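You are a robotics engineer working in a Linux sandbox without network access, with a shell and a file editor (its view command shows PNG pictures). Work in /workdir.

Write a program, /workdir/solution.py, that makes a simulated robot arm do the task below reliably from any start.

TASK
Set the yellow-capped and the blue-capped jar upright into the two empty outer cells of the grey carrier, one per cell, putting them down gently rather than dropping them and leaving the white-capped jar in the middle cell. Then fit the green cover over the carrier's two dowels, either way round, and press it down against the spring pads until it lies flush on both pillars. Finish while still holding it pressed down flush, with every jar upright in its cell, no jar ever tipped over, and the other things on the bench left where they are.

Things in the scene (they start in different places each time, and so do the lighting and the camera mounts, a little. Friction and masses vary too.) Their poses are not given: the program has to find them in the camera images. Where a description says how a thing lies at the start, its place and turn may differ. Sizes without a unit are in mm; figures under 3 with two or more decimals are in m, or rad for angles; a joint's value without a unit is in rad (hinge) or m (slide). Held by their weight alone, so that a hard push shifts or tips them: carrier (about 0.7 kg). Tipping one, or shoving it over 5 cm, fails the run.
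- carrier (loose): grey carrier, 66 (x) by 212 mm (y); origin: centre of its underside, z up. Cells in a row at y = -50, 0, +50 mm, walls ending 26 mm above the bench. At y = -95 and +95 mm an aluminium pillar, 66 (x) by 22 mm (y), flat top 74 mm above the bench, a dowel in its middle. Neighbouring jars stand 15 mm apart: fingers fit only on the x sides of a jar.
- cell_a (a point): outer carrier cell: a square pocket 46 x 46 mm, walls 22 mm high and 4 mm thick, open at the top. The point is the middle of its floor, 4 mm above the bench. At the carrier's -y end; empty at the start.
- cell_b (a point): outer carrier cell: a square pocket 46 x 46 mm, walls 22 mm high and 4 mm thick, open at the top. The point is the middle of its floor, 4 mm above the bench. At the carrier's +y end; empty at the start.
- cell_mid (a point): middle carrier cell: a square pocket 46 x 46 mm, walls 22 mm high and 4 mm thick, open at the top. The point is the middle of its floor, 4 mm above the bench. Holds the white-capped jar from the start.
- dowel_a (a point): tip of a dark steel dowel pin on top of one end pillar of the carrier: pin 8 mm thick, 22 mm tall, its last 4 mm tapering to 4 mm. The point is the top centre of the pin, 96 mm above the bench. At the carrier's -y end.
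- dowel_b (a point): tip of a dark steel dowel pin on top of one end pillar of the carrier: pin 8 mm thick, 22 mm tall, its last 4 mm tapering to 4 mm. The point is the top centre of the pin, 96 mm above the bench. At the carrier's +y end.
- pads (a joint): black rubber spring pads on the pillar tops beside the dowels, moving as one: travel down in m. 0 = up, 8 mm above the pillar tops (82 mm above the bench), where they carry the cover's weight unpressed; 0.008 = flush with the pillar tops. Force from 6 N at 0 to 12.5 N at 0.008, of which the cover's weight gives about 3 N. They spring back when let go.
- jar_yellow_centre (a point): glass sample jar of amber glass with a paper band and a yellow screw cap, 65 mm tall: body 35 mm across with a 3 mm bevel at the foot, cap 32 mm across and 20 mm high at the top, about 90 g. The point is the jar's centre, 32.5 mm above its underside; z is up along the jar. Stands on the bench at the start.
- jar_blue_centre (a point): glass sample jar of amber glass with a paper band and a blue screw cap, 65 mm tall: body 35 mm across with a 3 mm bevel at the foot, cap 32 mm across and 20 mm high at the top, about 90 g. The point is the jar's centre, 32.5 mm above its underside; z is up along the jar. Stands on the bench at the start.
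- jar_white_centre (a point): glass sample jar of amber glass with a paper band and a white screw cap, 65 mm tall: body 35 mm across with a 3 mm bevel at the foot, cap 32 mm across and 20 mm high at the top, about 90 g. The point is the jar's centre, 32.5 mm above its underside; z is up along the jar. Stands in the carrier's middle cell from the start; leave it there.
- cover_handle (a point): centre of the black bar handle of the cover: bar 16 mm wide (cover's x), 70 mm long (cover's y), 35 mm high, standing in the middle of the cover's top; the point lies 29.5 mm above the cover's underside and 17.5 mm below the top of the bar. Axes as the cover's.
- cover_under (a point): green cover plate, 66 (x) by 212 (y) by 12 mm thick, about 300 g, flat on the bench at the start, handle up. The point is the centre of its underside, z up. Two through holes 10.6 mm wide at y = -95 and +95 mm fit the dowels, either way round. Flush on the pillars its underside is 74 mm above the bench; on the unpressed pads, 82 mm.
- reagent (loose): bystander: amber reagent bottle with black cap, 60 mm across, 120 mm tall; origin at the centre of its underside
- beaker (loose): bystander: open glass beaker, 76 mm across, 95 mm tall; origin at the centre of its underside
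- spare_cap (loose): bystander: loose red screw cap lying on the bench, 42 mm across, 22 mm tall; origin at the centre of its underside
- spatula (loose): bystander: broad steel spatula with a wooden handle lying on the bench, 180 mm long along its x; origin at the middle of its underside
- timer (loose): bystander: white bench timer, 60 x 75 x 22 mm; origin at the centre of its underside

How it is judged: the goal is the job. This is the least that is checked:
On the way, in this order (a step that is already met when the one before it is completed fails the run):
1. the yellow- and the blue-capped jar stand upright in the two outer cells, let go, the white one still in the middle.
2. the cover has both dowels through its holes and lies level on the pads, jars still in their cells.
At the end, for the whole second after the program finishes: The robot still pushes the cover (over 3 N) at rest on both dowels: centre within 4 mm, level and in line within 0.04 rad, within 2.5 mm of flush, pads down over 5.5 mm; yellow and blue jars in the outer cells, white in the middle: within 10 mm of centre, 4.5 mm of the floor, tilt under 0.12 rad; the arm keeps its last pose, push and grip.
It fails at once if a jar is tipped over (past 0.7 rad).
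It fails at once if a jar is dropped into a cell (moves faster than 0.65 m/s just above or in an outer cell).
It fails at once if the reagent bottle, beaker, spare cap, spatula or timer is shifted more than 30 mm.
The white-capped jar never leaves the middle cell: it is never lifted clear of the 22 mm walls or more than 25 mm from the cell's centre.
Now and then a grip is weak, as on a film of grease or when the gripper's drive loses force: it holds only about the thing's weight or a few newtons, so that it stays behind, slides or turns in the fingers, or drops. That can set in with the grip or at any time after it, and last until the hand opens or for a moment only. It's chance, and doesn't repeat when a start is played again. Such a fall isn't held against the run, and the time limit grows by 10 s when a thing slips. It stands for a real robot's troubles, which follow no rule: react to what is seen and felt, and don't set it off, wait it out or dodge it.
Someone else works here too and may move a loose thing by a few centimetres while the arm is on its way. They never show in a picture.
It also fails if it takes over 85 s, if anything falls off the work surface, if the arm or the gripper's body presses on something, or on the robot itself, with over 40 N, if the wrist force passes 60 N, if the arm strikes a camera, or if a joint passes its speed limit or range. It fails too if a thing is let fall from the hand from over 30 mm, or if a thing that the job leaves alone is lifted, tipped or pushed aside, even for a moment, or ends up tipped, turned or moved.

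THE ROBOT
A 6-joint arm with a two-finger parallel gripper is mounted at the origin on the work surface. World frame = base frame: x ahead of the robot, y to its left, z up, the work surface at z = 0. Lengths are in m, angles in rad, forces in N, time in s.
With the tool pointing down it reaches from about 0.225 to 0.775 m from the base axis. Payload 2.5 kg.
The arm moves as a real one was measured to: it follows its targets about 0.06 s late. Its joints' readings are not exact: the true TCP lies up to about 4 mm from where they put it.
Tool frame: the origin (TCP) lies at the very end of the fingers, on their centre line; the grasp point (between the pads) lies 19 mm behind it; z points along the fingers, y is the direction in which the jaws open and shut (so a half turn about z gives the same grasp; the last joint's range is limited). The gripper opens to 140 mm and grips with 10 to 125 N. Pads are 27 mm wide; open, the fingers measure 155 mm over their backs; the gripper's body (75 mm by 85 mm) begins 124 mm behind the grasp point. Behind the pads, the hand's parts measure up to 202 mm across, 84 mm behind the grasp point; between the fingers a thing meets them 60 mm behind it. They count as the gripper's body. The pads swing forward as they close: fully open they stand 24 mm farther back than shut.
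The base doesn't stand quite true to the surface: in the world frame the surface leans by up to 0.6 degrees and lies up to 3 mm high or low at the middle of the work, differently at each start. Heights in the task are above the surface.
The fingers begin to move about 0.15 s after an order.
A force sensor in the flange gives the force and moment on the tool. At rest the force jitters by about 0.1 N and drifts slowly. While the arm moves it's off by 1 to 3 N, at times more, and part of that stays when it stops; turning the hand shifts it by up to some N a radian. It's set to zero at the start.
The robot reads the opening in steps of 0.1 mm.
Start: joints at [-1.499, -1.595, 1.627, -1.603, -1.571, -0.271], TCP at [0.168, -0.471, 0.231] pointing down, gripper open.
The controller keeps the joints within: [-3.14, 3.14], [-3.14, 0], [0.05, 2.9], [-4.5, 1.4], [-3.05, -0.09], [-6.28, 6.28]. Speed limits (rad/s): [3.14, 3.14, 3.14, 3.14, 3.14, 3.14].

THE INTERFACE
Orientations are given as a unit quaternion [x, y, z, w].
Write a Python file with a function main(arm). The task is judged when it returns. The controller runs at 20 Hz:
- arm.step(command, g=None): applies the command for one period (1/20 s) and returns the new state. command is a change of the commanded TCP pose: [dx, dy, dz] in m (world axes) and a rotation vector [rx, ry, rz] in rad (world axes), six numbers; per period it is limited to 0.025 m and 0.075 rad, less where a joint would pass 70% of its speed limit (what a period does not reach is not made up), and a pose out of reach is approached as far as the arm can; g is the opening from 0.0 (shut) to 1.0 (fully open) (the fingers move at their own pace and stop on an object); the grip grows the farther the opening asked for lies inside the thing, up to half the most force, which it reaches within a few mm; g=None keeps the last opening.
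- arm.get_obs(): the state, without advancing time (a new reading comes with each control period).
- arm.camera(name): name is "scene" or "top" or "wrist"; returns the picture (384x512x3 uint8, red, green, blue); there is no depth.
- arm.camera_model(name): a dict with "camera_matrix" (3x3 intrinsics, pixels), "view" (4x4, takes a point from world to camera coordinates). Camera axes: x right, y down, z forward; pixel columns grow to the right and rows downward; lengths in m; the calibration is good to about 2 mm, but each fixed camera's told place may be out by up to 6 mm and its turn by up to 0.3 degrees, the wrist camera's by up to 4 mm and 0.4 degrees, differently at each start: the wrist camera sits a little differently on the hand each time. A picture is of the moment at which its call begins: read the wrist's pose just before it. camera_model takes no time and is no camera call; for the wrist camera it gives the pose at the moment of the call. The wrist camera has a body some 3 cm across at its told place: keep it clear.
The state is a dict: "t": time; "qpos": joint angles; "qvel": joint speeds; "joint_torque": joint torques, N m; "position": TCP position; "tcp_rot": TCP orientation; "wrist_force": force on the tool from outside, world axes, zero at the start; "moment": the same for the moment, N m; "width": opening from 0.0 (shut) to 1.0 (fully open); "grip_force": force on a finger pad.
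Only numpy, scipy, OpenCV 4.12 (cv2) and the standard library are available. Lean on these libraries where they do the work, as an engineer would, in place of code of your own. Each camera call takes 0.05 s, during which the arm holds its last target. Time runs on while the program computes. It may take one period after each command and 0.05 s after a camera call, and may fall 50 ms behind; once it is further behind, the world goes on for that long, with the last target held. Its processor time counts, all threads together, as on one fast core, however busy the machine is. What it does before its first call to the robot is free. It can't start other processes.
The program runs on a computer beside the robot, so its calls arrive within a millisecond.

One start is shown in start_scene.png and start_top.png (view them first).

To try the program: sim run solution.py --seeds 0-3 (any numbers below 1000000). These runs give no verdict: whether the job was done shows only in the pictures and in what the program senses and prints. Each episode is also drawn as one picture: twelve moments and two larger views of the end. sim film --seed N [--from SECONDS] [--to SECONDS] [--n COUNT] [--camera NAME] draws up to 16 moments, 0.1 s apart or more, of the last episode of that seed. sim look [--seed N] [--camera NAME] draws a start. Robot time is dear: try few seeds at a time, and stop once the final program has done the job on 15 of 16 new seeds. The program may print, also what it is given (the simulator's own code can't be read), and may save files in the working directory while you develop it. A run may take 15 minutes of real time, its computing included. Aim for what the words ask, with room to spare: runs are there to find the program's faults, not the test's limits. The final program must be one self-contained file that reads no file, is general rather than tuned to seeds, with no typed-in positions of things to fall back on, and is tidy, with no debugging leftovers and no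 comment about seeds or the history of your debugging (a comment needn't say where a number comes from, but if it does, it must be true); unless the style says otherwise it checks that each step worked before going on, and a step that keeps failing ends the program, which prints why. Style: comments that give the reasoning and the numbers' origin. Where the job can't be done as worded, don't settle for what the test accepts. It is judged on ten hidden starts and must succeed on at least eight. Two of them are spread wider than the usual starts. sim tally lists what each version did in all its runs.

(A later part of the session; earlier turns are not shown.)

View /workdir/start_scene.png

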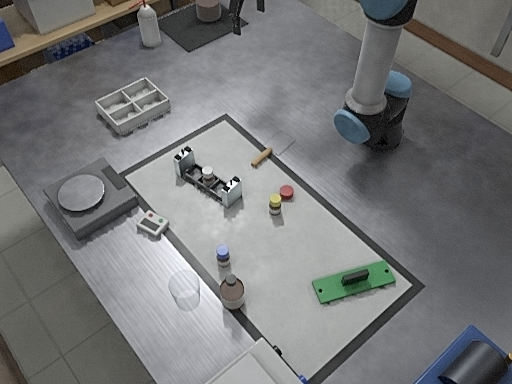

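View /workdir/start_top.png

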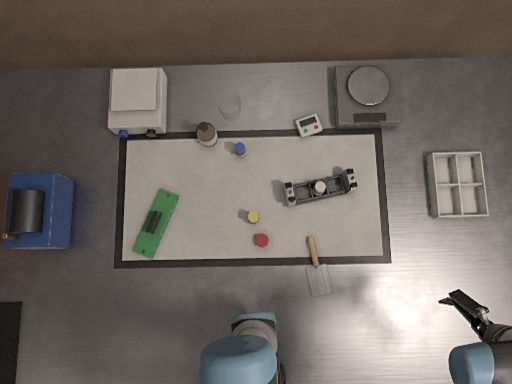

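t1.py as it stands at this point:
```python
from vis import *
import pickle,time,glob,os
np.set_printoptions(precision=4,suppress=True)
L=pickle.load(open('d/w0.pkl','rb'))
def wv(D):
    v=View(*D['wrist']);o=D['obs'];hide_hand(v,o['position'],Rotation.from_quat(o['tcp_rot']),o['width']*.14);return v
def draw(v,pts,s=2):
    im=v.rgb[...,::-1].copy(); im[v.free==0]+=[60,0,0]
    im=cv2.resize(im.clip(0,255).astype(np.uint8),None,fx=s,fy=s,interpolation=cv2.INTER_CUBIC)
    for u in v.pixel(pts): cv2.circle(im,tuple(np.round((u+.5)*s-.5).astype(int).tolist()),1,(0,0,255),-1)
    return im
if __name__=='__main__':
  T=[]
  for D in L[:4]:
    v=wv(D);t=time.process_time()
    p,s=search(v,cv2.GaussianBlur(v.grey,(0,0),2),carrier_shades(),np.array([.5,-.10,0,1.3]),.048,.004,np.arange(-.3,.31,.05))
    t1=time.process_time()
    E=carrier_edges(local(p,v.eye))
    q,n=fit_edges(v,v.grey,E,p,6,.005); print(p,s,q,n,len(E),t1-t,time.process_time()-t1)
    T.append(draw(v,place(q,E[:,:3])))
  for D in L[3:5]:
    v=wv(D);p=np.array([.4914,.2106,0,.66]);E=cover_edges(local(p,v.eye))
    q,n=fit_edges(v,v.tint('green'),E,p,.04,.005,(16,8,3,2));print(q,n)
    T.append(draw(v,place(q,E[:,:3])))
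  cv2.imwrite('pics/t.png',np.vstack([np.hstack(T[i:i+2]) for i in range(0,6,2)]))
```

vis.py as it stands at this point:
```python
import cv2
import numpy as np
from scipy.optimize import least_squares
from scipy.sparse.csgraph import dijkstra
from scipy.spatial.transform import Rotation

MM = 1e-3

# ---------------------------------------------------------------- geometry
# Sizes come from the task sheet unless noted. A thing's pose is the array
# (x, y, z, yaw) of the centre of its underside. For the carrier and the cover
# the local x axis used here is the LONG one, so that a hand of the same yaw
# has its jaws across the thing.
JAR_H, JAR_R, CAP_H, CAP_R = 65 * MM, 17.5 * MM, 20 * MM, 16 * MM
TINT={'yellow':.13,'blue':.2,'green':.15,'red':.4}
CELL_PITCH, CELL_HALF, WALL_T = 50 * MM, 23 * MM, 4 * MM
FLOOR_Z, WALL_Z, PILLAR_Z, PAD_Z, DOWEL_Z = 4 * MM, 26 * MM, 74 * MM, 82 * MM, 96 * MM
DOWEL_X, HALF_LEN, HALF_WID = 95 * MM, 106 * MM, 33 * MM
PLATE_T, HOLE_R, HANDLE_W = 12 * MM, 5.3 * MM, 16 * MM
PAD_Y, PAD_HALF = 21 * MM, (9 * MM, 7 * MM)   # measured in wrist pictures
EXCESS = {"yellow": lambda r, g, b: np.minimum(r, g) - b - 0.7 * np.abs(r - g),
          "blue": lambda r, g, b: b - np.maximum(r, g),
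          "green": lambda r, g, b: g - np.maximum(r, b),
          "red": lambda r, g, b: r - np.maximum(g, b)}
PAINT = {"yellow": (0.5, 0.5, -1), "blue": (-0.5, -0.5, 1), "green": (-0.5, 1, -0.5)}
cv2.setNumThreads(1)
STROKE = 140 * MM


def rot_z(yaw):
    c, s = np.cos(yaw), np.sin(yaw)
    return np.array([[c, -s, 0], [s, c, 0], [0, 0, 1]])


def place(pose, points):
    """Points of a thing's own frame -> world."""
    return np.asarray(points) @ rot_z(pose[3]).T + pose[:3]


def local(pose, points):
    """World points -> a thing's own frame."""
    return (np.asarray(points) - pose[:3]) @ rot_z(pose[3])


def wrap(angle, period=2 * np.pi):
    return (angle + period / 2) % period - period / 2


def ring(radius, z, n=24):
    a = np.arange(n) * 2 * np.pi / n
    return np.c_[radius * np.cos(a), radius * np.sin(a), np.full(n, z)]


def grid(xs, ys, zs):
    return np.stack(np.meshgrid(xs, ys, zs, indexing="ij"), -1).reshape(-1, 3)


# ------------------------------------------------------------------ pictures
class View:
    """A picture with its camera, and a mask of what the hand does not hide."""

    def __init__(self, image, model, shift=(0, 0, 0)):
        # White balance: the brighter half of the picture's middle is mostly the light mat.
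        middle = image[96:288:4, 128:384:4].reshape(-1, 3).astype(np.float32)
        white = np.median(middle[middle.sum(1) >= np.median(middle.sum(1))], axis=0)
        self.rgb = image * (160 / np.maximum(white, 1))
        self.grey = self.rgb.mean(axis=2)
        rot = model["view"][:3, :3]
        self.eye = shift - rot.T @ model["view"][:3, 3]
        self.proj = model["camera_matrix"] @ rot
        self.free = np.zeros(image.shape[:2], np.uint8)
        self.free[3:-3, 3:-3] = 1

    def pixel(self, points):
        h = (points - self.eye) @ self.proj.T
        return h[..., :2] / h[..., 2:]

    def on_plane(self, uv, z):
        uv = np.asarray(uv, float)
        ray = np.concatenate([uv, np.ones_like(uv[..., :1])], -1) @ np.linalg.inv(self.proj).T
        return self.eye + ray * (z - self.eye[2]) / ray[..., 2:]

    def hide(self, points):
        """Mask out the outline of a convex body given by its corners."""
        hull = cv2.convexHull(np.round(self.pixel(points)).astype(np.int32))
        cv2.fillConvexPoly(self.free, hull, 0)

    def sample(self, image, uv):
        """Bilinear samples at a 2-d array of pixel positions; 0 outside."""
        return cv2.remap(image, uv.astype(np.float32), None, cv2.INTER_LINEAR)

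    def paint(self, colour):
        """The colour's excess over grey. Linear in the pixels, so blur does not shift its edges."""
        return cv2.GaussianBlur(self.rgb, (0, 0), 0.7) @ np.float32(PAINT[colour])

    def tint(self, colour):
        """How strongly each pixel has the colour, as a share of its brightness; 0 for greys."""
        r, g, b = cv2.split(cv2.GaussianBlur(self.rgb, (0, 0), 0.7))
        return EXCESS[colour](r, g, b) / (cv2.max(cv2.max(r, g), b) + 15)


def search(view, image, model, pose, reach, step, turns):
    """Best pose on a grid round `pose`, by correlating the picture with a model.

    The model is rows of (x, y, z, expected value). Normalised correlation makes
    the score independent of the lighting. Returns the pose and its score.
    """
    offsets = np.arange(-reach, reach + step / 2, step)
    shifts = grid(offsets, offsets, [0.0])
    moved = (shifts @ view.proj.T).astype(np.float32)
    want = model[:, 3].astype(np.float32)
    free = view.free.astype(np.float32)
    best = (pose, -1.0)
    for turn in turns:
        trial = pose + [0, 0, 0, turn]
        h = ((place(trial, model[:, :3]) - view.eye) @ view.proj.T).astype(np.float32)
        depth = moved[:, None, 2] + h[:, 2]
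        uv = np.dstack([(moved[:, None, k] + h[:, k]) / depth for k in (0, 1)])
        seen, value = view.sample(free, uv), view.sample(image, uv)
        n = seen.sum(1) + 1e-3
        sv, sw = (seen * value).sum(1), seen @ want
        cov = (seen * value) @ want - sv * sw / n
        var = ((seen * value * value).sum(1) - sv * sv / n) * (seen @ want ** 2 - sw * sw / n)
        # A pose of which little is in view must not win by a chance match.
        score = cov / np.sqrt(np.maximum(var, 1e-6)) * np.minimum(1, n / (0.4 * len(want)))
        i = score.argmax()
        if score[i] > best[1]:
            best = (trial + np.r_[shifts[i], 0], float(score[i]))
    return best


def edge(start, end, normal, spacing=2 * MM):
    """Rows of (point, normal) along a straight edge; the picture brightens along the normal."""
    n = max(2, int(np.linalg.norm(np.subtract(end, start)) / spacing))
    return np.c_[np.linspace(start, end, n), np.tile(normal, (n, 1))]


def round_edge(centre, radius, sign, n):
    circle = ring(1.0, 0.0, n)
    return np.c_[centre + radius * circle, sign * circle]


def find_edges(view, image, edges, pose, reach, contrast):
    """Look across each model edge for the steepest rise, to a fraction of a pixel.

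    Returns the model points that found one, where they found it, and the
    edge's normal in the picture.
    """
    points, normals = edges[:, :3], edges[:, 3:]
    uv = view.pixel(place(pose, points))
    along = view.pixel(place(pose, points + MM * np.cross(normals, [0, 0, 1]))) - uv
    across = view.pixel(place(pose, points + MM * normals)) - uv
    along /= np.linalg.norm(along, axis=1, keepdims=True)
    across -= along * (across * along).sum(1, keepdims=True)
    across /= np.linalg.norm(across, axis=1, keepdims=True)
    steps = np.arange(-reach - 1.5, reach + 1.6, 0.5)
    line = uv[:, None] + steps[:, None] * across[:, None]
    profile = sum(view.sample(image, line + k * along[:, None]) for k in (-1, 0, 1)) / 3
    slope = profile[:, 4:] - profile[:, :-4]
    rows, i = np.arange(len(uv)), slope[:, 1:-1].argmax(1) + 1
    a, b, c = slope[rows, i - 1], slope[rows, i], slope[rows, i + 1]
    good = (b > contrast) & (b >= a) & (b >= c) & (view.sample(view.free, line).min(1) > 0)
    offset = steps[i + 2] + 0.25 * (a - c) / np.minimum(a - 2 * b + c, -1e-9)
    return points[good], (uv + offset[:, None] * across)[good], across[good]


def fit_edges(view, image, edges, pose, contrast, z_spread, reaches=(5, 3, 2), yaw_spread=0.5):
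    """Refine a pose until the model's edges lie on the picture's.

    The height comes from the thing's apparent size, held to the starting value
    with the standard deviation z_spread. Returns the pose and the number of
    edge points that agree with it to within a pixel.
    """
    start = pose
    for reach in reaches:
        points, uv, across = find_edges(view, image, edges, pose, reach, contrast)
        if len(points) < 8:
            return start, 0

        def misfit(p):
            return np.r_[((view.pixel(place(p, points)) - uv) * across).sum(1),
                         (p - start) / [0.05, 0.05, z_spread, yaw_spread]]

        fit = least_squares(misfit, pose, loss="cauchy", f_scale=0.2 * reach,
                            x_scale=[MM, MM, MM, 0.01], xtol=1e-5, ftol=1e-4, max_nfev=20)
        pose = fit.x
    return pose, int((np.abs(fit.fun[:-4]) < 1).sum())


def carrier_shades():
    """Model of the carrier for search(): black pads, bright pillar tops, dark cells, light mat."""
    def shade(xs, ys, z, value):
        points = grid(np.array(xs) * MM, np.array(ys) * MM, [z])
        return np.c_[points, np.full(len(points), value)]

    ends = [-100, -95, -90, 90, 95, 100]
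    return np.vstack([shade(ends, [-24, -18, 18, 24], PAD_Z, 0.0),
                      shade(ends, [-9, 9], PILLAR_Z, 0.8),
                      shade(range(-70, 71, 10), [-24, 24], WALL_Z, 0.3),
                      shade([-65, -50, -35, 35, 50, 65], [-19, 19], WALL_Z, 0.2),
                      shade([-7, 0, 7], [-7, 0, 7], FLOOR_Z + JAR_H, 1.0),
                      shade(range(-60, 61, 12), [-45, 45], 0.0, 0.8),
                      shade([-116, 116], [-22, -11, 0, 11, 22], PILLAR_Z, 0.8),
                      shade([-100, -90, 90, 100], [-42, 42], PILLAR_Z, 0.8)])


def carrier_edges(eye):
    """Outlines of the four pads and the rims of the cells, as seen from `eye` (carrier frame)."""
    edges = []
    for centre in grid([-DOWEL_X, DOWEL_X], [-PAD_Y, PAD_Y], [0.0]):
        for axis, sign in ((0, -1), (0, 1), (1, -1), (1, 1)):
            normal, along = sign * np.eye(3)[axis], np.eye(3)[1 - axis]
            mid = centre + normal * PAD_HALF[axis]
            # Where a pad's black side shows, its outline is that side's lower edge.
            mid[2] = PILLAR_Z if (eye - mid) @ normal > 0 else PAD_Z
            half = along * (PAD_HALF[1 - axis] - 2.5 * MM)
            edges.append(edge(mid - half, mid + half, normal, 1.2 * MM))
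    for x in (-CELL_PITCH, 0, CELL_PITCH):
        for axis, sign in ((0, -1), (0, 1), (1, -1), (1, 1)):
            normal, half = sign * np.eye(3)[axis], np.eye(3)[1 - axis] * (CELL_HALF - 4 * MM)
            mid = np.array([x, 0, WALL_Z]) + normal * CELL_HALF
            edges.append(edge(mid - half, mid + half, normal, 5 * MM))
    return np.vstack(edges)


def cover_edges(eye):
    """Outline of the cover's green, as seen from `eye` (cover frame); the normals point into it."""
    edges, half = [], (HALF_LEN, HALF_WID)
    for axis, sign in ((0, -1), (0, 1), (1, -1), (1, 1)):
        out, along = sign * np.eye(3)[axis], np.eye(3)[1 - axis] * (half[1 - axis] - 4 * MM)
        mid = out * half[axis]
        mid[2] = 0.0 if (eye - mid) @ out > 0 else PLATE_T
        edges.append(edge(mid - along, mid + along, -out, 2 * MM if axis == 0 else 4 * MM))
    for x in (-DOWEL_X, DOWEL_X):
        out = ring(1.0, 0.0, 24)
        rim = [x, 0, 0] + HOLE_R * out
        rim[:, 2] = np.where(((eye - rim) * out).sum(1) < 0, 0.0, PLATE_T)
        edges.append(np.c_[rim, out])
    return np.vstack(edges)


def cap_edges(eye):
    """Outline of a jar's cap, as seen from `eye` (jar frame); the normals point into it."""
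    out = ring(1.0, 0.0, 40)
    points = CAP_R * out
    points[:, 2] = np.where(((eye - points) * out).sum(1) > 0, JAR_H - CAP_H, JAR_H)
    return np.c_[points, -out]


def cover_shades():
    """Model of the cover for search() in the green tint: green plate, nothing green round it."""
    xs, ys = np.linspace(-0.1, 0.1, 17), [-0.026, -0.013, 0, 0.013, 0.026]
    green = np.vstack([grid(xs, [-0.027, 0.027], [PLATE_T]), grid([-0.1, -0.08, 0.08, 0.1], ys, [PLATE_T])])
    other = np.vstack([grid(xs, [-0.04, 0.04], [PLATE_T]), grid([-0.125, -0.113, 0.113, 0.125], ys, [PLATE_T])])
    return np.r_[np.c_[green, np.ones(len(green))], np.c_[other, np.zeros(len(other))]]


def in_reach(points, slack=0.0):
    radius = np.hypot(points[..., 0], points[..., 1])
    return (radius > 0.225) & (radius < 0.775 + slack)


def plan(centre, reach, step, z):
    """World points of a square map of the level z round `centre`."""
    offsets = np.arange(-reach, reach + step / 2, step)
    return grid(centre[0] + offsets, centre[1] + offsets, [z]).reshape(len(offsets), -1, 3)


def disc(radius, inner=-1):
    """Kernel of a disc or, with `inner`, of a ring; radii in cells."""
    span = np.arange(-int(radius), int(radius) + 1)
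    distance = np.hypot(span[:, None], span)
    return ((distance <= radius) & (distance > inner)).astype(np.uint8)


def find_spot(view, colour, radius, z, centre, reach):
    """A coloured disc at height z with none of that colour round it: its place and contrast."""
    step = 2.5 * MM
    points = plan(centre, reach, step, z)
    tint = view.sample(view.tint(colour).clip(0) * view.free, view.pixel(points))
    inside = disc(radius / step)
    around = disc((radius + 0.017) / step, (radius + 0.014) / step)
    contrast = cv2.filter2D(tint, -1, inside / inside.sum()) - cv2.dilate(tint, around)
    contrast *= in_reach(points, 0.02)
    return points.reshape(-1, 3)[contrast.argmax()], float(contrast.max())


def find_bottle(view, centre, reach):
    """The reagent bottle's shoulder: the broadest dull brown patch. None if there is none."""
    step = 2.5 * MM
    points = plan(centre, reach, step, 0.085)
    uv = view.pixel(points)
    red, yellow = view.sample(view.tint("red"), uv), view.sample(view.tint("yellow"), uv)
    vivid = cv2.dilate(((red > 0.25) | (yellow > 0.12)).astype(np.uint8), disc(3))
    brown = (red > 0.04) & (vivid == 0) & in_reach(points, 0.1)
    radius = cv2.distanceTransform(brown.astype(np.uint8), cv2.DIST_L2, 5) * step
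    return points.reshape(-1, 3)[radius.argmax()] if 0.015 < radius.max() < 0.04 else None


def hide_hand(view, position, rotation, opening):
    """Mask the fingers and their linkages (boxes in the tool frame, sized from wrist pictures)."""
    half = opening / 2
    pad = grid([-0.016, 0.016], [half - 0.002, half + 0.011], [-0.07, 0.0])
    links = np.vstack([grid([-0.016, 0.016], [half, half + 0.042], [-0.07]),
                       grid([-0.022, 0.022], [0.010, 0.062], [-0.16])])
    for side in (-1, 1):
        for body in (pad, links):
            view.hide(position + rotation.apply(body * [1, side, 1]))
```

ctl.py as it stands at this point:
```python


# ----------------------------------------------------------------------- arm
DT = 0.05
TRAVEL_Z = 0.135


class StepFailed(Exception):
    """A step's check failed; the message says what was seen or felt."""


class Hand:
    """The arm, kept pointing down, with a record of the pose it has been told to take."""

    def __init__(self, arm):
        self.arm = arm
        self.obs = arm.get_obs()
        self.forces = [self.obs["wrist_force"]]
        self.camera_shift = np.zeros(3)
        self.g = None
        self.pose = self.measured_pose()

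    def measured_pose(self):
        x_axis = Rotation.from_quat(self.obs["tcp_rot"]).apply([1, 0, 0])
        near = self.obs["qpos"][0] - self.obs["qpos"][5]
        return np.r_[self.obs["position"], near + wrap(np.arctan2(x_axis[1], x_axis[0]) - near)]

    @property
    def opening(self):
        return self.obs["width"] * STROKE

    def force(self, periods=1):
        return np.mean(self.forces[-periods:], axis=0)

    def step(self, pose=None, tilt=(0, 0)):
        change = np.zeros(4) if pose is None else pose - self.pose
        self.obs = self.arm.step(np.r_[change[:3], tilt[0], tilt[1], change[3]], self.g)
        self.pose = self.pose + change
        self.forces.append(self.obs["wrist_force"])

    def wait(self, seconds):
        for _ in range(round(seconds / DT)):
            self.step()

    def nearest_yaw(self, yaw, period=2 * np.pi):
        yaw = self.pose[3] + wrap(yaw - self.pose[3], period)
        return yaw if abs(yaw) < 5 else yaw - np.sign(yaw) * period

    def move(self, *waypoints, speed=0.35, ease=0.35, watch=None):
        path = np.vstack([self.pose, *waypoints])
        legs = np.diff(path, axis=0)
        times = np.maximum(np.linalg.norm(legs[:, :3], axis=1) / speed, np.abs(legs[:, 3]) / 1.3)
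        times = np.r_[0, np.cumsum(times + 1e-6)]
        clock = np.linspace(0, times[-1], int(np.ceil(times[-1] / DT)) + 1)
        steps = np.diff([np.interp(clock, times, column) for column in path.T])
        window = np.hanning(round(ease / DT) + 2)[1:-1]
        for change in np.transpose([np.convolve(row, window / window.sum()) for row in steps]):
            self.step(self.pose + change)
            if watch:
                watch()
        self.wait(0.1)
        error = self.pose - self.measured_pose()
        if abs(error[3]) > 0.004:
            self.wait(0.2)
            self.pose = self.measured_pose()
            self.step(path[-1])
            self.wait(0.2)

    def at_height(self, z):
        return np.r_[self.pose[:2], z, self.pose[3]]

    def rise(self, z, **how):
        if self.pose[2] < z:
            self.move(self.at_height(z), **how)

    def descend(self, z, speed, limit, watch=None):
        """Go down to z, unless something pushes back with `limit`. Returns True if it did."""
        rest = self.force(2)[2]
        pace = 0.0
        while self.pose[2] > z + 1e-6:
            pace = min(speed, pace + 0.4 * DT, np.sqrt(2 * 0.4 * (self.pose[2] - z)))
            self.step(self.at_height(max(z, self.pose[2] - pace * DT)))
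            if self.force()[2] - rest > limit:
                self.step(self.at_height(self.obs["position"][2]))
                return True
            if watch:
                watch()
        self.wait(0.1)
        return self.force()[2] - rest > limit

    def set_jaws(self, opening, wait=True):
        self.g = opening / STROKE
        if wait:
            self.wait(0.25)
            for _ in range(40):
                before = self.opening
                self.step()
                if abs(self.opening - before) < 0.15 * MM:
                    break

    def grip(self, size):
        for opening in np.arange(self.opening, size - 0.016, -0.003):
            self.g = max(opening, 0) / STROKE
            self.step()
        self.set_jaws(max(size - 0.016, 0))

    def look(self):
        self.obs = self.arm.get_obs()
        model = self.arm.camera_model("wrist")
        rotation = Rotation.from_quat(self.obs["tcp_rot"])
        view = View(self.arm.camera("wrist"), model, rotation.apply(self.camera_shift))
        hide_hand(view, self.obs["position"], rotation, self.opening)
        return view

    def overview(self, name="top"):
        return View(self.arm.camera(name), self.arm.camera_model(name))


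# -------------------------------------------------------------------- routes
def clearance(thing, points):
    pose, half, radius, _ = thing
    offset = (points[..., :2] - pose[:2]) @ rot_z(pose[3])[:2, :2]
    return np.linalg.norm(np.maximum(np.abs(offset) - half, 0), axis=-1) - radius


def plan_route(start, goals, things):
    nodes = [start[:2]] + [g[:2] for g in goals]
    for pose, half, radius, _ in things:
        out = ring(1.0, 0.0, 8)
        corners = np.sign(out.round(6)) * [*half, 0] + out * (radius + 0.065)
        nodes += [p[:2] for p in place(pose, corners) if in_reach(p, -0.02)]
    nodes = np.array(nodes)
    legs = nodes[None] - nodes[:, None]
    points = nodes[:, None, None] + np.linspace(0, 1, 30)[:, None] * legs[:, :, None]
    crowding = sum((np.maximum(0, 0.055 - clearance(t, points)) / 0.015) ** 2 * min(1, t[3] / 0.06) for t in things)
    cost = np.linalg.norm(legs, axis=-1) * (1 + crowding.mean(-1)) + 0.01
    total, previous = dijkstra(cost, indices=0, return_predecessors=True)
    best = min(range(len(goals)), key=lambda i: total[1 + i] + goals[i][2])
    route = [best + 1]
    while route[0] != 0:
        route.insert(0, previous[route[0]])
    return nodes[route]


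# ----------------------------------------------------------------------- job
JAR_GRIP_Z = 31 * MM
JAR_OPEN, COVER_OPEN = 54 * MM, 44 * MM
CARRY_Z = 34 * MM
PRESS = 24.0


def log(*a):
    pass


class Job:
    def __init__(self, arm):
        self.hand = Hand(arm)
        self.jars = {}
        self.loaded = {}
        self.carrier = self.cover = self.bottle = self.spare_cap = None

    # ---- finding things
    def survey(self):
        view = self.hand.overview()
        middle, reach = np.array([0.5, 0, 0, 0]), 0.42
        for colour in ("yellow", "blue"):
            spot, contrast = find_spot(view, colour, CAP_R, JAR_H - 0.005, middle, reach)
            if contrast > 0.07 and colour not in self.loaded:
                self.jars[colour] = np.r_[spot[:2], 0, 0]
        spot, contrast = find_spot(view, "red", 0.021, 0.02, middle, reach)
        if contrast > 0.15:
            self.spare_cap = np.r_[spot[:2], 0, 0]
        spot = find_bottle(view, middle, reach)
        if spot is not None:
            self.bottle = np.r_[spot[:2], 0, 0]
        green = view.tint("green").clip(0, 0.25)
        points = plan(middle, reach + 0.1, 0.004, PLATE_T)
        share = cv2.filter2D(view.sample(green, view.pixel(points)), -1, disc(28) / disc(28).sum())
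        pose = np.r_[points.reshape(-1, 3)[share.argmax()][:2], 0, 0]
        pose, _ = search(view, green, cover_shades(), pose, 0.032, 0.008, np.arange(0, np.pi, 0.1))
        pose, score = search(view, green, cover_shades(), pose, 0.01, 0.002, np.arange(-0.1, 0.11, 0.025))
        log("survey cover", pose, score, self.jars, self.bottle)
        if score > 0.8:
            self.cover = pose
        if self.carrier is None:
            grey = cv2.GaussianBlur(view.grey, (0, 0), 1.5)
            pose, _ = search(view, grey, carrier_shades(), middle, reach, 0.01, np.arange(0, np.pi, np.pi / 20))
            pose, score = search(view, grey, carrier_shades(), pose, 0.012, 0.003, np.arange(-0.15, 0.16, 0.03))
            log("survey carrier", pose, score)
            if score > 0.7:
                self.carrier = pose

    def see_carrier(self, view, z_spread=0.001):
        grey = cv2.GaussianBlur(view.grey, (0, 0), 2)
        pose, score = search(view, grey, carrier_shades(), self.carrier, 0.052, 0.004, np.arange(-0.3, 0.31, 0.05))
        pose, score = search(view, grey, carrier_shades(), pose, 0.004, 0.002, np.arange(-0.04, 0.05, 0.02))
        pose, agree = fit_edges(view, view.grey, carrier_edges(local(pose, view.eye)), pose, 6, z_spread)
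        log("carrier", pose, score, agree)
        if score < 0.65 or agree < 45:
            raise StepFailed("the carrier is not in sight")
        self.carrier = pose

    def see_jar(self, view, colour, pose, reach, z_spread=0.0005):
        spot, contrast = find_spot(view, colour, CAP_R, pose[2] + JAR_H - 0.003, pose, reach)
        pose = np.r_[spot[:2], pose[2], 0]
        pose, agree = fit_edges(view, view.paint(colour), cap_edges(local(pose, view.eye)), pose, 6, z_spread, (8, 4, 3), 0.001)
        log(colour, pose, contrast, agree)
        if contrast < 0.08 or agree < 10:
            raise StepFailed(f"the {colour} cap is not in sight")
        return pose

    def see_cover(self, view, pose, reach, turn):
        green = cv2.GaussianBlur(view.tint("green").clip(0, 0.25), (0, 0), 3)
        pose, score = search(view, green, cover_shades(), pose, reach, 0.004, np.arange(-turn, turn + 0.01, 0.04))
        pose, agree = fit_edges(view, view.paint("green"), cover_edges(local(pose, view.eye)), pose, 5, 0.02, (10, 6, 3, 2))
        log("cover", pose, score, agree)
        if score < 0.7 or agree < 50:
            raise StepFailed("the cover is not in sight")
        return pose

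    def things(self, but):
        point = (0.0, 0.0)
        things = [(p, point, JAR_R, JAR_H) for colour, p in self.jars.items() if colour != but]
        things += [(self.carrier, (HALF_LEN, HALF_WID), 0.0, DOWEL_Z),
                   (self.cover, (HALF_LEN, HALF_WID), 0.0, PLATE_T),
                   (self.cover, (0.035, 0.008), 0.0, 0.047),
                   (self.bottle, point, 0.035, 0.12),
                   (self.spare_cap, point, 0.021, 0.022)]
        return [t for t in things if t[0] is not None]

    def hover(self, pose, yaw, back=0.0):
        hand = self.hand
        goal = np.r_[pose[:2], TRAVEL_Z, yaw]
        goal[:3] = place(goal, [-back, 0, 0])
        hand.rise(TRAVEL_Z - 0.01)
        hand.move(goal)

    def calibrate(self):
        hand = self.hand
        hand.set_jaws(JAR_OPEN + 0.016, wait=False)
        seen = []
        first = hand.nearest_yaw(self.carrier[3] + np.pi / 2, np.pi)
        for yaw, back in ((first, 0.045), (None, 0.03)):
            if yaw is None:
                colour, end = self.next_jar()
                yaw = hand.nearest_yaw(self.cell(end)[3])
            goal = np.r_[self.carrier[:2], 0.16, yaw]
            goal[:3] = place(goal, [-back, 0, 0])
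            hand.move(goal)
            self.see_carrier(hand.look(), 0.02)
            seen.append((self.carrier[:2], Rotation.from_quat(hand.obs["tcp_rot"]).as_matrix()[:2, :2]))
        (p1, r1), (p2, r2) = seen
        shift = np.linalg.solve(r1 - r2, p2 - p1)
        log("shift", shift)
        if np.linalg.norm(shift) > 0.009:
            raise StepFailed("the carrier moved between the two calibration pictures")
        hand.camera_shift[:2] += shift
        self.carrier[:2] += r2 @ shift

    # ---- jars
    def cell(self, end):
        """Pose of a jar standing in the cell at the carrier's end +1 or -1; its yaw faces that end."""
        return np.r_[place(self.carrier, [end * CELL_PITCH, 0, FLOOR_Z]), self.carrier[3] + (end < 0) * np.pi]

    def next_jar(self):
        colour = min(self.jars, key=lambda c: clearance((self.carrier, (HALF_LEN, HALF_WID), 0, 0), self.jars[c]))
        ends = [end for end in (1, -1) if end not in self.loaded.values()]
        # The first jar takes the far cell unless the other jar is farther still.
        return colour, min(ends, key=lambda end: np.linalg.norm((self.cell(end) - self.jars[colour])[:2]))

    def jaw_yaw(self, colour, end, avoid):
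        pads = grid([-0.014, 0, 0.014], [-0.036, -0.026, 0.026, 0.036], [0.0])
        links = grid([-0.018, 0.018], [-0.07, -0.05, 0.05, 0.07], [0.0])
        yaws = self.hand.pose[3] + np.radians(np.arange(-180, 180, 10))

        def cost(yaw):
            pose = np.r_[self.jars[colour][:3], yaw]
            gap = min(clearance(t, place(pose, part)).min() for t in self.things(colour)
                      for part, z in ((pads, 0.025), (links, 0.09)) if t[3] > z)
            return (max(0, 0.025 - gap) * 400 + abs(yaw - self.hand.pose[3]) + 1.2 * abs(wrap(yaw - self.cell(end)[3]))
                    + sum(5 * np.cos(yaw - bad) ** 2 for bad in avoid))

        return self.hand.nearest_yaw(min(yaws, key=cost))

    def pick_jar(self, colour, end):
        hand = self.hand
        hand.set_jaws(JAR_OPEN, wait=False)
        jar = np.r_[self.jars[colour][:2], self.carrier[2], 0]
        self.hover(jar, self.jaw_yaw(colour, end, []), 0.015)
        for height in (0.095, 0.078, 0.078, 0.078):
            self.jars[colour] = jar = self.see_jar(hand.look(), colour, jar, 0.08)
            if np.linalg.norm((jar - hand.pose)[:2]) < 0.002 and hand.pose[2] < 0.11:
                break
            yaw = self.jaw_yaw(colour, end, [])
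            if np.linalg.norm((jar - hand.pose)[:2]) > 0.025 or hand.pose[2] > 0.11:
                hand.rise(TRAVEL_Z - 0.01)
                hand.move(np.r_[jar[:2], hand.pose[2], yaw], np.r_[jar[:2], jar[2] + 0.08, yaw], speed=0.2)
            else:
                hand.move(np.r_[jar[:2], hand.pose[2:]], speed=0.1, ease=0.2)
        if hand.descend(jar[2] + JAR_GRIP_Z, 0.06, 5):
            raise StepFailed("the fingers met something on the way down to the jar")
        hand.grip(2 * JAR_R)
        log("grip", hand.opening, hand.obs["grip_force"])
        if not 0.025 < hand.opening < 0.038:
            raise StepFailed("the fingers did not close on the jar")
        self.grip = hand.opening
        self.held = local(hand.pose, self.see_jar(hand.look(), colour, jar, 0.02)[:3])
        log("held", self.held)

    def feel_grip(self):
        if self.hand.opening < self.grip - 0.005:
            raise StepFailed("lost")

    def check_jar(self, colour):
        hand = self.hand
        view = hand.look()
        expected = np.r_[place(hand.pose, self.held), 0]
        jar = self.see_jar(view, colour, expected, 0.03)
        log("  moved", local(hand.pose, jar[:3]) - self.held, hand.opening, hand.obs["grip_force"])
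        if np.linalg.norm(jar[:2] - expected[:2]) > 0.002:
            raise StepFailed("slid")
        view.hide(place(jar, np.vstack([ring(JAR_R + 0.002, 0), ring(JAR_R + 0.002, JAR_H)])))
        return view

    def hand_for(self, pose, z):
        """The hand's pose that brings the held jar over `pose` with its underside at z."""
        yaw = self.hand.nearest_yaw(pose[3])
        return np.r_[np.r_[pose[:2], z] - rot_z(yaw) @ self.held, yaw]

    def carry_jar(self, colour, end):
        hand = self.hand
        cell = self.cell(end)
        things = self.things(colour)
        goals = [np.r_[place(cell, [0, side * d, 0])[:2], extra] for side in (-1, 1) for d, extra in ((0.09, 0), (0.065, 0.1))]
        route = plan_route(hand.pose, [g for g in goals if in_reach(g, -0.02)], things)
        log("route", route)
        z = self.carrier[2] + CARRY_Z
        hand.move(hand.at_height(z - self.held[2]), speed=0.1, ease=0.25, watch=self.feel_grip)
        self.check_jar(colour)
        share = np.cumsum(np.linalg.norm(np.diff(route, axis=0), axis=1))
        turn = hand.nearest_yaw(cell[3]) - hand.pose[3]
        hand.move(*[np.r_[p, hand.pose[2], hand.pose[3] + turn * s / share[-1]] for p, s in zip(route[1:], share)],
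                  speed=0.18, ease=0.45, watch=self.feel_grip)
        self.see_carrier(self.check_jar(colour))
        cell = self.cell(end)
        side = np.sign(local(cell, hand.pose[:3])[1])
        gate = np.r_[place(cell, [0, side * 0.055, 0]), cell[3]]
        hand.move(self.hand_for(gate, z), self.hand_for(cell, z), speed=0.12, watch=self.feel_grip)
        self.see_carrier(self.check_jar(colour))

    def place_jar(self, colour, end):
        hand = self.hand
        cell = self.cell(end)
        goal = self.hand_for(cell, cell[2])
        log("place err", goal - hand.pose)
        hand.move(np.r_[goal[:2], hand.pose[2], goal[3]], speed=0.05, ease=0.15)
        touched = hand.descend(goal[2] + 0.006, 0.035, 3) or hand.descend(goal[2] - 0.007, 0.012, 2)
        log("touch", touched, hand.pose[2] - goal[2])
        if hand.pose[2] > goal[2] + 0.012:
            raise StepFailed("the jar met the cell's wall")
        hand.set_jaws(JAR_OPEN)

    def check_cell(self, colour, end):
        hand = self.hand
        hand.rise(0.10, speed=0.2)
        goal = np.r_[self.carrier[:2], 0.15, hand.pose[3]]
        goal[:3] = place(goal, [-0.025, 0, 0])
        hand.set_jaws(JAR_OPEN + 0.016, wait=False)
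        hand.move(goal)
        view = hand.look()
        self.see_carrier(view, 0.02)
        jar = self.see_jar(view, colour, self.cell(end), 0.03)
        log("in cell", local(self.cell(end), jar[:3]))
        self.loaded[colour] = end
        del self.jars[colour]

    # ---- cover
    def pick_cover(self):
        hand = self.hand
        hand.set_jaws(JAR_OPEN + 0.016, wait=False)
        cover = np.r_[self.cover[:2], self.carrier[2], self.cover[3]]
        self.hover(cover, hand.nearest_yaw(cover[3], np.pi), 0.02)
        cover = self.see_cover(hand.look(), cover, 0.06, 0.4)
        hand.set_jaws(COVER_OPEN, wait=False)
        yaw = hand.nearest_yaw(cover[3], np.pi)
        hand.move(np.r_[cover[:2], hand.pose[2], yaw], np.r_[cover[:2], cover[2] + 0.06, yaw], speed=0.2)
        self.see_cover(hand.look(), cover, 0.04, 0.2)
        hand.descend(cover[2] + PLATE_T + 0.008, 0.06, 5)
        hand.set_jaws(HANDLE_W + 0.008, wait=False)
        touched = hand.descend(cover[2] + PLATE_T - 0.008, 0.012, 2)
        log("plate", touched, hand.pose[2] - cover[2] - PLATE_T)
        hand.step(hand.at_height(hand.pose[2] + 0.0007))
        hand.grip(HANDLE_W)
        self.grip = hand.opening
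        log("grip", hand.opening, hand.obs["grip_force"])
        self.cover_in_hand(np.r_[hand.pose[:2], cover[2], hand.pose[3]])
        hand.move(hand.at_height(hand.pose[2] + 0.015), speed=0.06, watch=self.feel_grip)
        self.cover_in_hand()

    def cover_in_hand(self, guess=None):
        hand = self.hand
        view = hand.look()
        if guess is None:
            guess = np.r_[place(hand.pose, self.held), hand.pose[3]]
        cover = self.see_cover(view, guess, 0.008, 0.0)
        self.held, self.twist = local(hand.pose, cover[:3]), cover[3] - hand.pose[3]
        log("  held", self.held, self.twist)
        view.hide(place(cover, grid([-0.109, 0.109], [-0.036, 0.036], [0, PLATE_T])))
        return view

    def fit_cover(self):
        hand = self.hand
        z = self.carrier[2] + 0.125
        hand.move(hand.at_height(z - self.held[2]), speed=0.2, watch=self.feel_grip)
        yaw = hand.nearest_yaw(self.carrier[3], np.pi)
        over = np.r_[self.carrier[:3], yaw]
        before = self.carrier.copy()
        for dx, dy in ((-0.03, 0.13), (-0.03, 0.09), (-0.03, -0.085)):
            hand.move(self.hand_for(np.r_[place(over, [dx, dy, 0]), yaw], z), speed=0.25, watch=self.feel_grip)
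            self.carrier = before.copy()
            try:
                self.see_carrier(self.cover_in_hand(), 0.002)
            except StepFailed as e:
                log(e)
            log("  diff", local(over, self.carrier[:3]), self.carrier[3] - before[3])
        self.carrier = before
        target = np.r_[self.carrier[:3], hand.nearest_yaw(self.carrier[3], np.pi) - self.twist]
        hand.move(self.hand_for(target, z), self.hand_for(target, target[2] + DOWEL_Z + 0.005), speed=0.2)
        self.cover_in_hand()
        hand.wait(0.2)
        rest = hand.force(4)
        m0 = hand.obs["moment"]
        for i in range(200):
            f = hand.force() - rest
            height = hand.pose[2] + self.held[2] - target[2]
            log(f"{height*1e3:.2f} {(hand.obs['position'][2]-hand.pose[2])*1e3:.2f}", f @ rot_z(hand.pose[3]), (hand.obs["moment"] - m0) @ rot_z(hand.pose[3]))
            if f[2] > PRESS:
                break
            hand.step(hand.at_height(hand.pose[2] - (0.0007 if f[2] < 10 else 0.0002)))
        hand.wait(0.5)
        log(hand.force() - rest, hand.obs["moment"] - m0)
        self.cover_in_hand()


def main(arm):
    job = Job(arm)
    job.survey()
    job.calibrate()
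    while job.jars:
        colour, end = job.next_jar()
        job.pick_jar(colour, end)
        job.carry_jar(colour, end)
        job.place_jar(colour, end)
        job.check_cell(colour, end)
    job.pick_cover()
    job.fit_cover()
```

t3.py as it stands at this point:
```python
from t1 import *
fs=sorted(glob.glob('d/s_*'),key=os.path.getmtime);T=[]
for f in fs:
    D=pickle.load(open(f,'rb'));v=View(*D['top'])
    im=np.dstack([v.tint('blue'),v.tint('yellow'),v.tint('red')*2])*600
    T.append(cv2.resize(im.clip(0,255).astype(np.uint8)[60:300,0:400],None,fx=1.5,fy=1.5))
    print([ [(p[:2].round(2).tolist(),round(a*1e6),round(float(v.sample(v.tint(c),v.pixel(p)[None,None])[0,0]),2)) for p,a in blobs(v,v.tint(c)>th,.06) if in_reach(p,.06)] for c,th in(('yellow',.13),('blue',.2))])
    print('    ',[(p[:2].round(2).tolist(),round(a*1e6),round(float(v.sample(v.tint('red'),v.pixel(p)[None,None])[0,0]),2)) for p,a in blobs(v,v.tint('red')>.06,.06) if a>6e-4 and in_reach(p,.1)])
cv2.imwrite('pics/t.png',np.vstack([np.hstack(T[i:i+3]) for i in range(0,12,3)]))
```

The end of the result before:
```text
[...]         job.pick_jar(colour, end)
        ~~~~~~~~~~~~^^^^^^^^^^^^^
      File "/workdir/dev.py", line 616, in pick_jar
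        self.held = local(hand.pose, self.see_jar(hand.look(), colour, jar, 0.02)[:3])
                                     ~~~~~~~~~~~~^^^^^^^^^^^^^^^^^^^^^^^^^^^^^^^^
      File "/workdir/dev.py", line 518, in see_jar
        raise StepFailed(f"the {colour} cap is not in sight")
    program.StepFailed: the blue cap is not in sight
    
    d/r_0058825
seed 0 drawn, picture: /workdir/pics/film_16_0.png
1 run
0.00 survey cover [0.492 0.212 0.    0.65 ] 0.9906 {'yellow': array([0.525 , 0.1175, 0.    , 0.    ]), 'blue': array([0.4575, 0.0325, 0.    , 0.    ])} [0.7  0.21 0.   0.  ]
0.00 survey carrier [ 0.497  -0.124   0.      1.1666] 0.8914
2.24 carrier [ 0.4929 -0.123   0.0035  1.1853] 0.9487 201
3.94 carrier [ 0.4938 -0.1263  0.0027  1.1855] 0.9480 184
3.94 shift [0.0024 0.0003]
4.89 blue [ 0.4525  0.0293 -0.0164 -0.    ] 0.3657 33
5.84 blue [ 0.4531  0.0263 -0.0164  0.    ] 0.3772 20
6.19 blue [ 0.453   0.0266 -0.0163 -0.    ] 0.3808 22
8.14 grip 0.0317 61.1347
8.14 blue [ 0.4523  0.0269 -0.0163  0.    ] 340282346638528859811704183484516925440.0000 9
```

```bash
cd /workdir; python3 - <<'E'
s=open('vis.py').read()
a=s.index('def fit_edges');b=s.index('def carrier_shades')
s=s[:a]+'''def fit_edges(view, image, edges, pose, unknown, contrast, reaches=(5, 3, 2)):
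    """Refine a pose until the model's edges lie on the picture's.

    `unknown` names what may change: x, y, z (from the apparent size) and t for
    the turn. Returns the pose and how many edge points agree to within a pixel.
    """
    units = np.diag([MM, MM, MM, 0.01])[["xyzt".index(name) for name in unknown]]
    for reach in reaches:
        points, uv, across = find_edges(view, image, edges, pose, reach, contrast)
        if len(points) < 8:
            return pose, 0

        def misfit(change):
            pixels = ((view.pixel(place(pose + change @ units, points)) - uv) * across).sum(1)
            return np.r_[pixels, 0.02 * change]   # the small pull holds what the edges leave open

        fit = least_squares(misfit, np.zeros(len(units)), loss="soft_l1" if reach > 3 else "cauchy",
                            f_scale=0.2 * reach, ftol=1e-4, max_nfev=25)
        pose = pose + fit.x @ units
    return pose, int((np.abs(fit.fun[:len(points)]) < 1).sum())


'''+s[b:]
s=s.replace('''    points = plan(centre, reach, step, z)
    tint =''','''    points = plan(centre, reach + radius, step, z)
    tint =''').replace("cv2.dilate(tint, around)","cv2.dilate(tint, around).clip(0)")
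open('vis.py','w').write(s)
s=open('ctl.py').read()
s=s.replace("def see_carrier(self, view, z_spread=0.001)",'def see_carrier(self, view, unknown="xyt")').replace("pose, 6, z_spread)","pose, unknown, 6)")
s=s.replace("reach, z_spread=0.0005)",'reach)').replace("pose, 6, z_spread, (8, 4, 3), 0.001)",'pose, "xy", 6, (8, 4, 3))')
s=s.replace("pose, 5, 0.02, (10",'pose, "xyzt", 5, (10').replace("hand.look(), 0.02)",'hand.look(), "xyzt")').replace("see_carrier(view, 0.02)",'see_carrier(view, "xyzt")').replace(", 0.002)\n",")\n")
open('ctl.py','w').write(s)
E
cat > t4.py <<'E'
from t1 import *
obs,pics=pickle.load(open('d/r_0058825.pkl','rb'));T=[]
for n,o,im,m in pics[3:]:
    v=View(im,m);hide_hand(v,o['position'],Rotation.from_quat(o['tcp_rot']),o['width']*.14)
    sp,c=find_spot(v,'blue',CAP_R,.065,[.45,.03],.04);p=np.r_[sp[:2],.003,0];E=cap_edges(local(p,v.eye));print(sp,c)
    for img,con in((v.paint('blue'),6),(v.tint('blue'),.04)):
      for EE in(E,E[E[:,2]>.06]):
        print('  ',*fit_edges(v,img,EE,p,'xy',con,(8,4,3)),*fit_edges(v,img,EE,p,'xyz',con,(8,4,3)))
    q,_=fit_edges(v,v.paint('blue'),E[E[:,2]>.06],p,'xy',6,(8,4,3))
    T.append(draw(v,place(q,E[:,:3]),4)[600:1200,600:1200])
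cv2.imwrite('pics/t.png',np.vstack([np.hstack(T[:2]),np.hstack(T[2:4])]))
E
python3 t4.py
```

View /workdir/pics/t.png

```text
[0.454  0.0315 0.065 ] 0.36422789096832275
   [0.4545 0.0314 0.003  0.    ] 23 [ 0.4522  0.0271 -0.0155  0.    ] 34
   [0.4544 0.0315 0.003  0.    ] 23 [ 0.4534  0.0293 -0.0065  0.    ] 24
   [0.4546 0.0312 0.003  0.    ] 28 [ 0.4512  0.0246 -0.0253  0.    ] 30
   [0.4547 0.0313 0.003  0.    ] 24 [ 0.4542  0.0303 -0.0011  0.    ] 24
[0.454 0.029 0.065] 0.3602884113788605
   [0.455  0.0307 0.003  0.    ] 25 [ 0.4544  0.0288 -0.0029  0.    ] 36
   [0.4547 0.0311 0.003  0.    ] 21 [ 0.4543  0.0284 -0.0039  0.    ] 23
   [0.4548 0.0308 0.003  0.    ] 35 [0.4547 0.0301 0.0008 0.    ] 36
   [0.4549 0.0309 0.003  0.    ] 23 [ 0.4547  0.0292 -0.0014  0.    ] 23
[0.454 0.029 0.065] 0.3617187440395355
   [0.455  0.0306 0.003  0.    ] 24 [ 0.4544  0.0288 -0.0032  0.    ] 35
   [0.4547 0.0311 0.003  0.    ] 21 [ 0.4543  0.0286 -0.0037  0.    ] 23
   [0.4547 0.0308 0.003  0.    ] 35 [0.4547 0.03   0.0005 0.    ] 36
   [0.4549 0.0309 0.003  0.    ] 23 [ 0.4547  0.0293 -0.0013  0.    ] 23
[0.454 0.029 0.065] 0.26544785499572754
   [0.4531 0.0295 0.003  0.    ] 11 [ 0.4531  0.0284 -0.0006  0.    ] 16
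   [0.454 0.029 0.003 0.   ] 0 [0.454 0.029 0.003 0.   ] 0
   [0.4534 0.0298 0.003  0.    ] 15 [0.4534 0.0297 0.0028 0.    ] 15
   [0.454 0.029 0.003 0.   ] 0 [0.454 0.029 0.003 0.   ] 0
```

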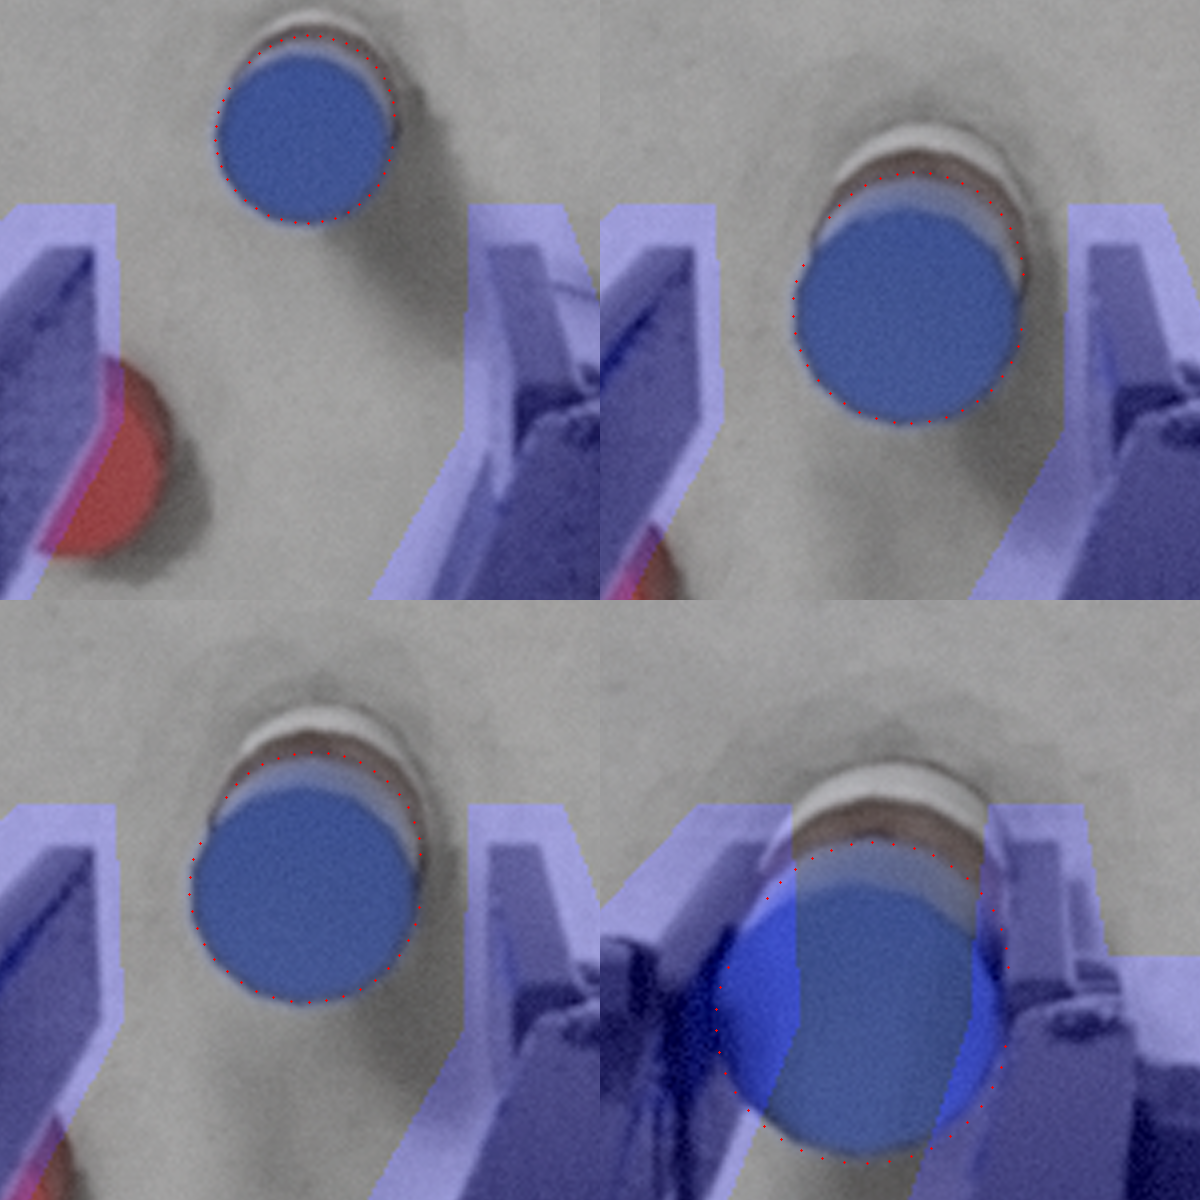

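```bash
cd /workdir; python3 - <<'E'
s=open('vis.py').read()
a=s.index('def cap_edges');b=s.index('def cover_shades')
s=s[:a]+'''def cap_edges():
    """The top rim of a jar's cap; the normals point into it."""
    return np.c_[ring(CAP_R, JAR_H, 48), -ring(1.0, 0.0, 48)]


'''+s[b:]
open('vis.py','w').write(s)
s=open('ctl.py').read()
s=s.replace("cap_edges(local(pose, view.eye))","cap_edges()")
s=s.replace('''        hide_hand(view, self.obs["position"], rotation, self.opening)
        return view
''','''        return self.mask(view) if masked else view

    def mask(self, view):
        hide_hand(view, self.obs["position"], Rotation.from_quat(self.obs["tcp_rot"]), self.opening)
        return view
''').replace("def look(self):","def look(self, masked=True):")
s=s.replace('''        self.held = local(hand.pose, self.see_jar(hand.look(), colour, jar, 0.02)[:3])
''','''        self.held = np.array([0, 0, jar[2] - hand.pose[2]])
        self.held = self.jar_in_hand(hand.look(False), colour)
''')
a=s.index('    def check_jar');b=s.index('    def hand_for')
s=s[:a]+'''    def jar_in_hand(self, view, colour):
        hand = self.hand
        rim = cap_edges()
        pose = np.r_[place(hand.pose, self.held), hand.pose[3]]
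        p2, a2 = fit_edges(view, view.paint(colour), rim[np.abs(rim[:, 3]) > 0.6], pose, "xyz", 6, (12, 6, 3))
        pose, agree = fit_edges(view, view.paint(colour), rim[np.abs(rim[:, 3]) > 0.6], pose, "xy", 6, (12, 6, 3))
        log("  inhand", local(hand.pose, pose[:3]) * 1e3, agree, local(hand.pose, p2[:3]) * 1e3, a2, hand.opening, hand.obs["grip_force"])
        return local(hand.pose, pose[:3])

    def check_jar(self, colour):
        hand = self.hand
        view = hand.look(False)
        if np.linalg.norm(self.jar_in_hand(view, colour) - self.held) > 0.002:
            raise StepFailed("slid")
        view.hide(place(hand.pose, self.held + np.vstack([ring(JAR_R + 0.002, 0), ring(JAR_R + 0.002, JAR_H)])))
        return hand.mask(view)

'''+s[b:]
open('ctl.py','w').write(s)
E
cat vis.py ctl.py wrapdev.py > dev.py; sim run dev.py --seeds 0; cat $(ls -t d/r_*.txt|head -1)
```

```text
seed 0: ran (10.64 s, 0.34 s of it while the program computed)
  peaks (forces smoothed over 0.04 s; joint_speed as a share of its limit): {'wrist_N': 8.66, 'joint_speed': 0.41}
  printed:
    Traceback (most recent call last):
      File "/workdir/dev.py", line 789, in main
        try: _main(r)
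             ~~~~~^^^
      File "/workdir/dev.py", line 767, in main
        job.carry_jar(colour, end)
        ~~~~~~~~~~~~~^^^^^^^^^^^^^
      File "/workdir/dev.py", line 659, in carry_jar
        self.see_carrier(self.check_jar(colour))
                         ~~~~~~~~~~~~~~^^^^^^^^
      File "/workdir/dev.py", line 636, in check_jar
        raise StepFailed("slid")
    program.StepFailed: slid
    
    d/r_0058825
seed 0 drawn, picture: /workdir/pics/film_17_0.png
1 run
0.00 survey cover [0.492 0.212 0.    0.65 ] 0.9906 {'yellow': array([0.5265, 0.119 , 0.    , 0.    ]), 'blue': array([0.4565, 0.0315, 0.    , 0.    ])} [0.7  0.21 0.   0.  ]
0.00 survey carrier [ 0.497  -0.124   0.      1.1666] 0.8914
2.14 carrier [ 0.4929 -0.123   0.0034  1.1864] 0.9488 201
3.84 carrier [ 0.4938 -0.1263  0.0028  1.1858] 0.9480 182
3.84 shift [0.0024 0.0003]
4.79 blue [0.4546 0.0336 0.0028 0.    ] 0.3637 44
5.59 blue [0.4545 0.0334 0.0028 0.    ] 0.3598 32
7.54 grip 0.0299 61.0620
7.54   inhand [ -1.0711  -0.6164 -31.    ] 17 [  7.7761  -3.7791 -12.9284] 19 0.0299 61.0620
7.54 held [-0.0011 -0.0006 -0.031 ]
7.54 route [[ 0.4546  0.0336]
 [ 0.4303 -0.0441]]
8.24   inhand [ -0.055   -1.1737 -31.    ] 15 [  7.9601  -3.3173 -13.5434] 20 0.0298 61.2788
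9.29   inhand [  2.3804  -1.2791 -31.    ] 16 [ -4.0517   0.1975 -45.5598] 25 0.0289 65.8761
```

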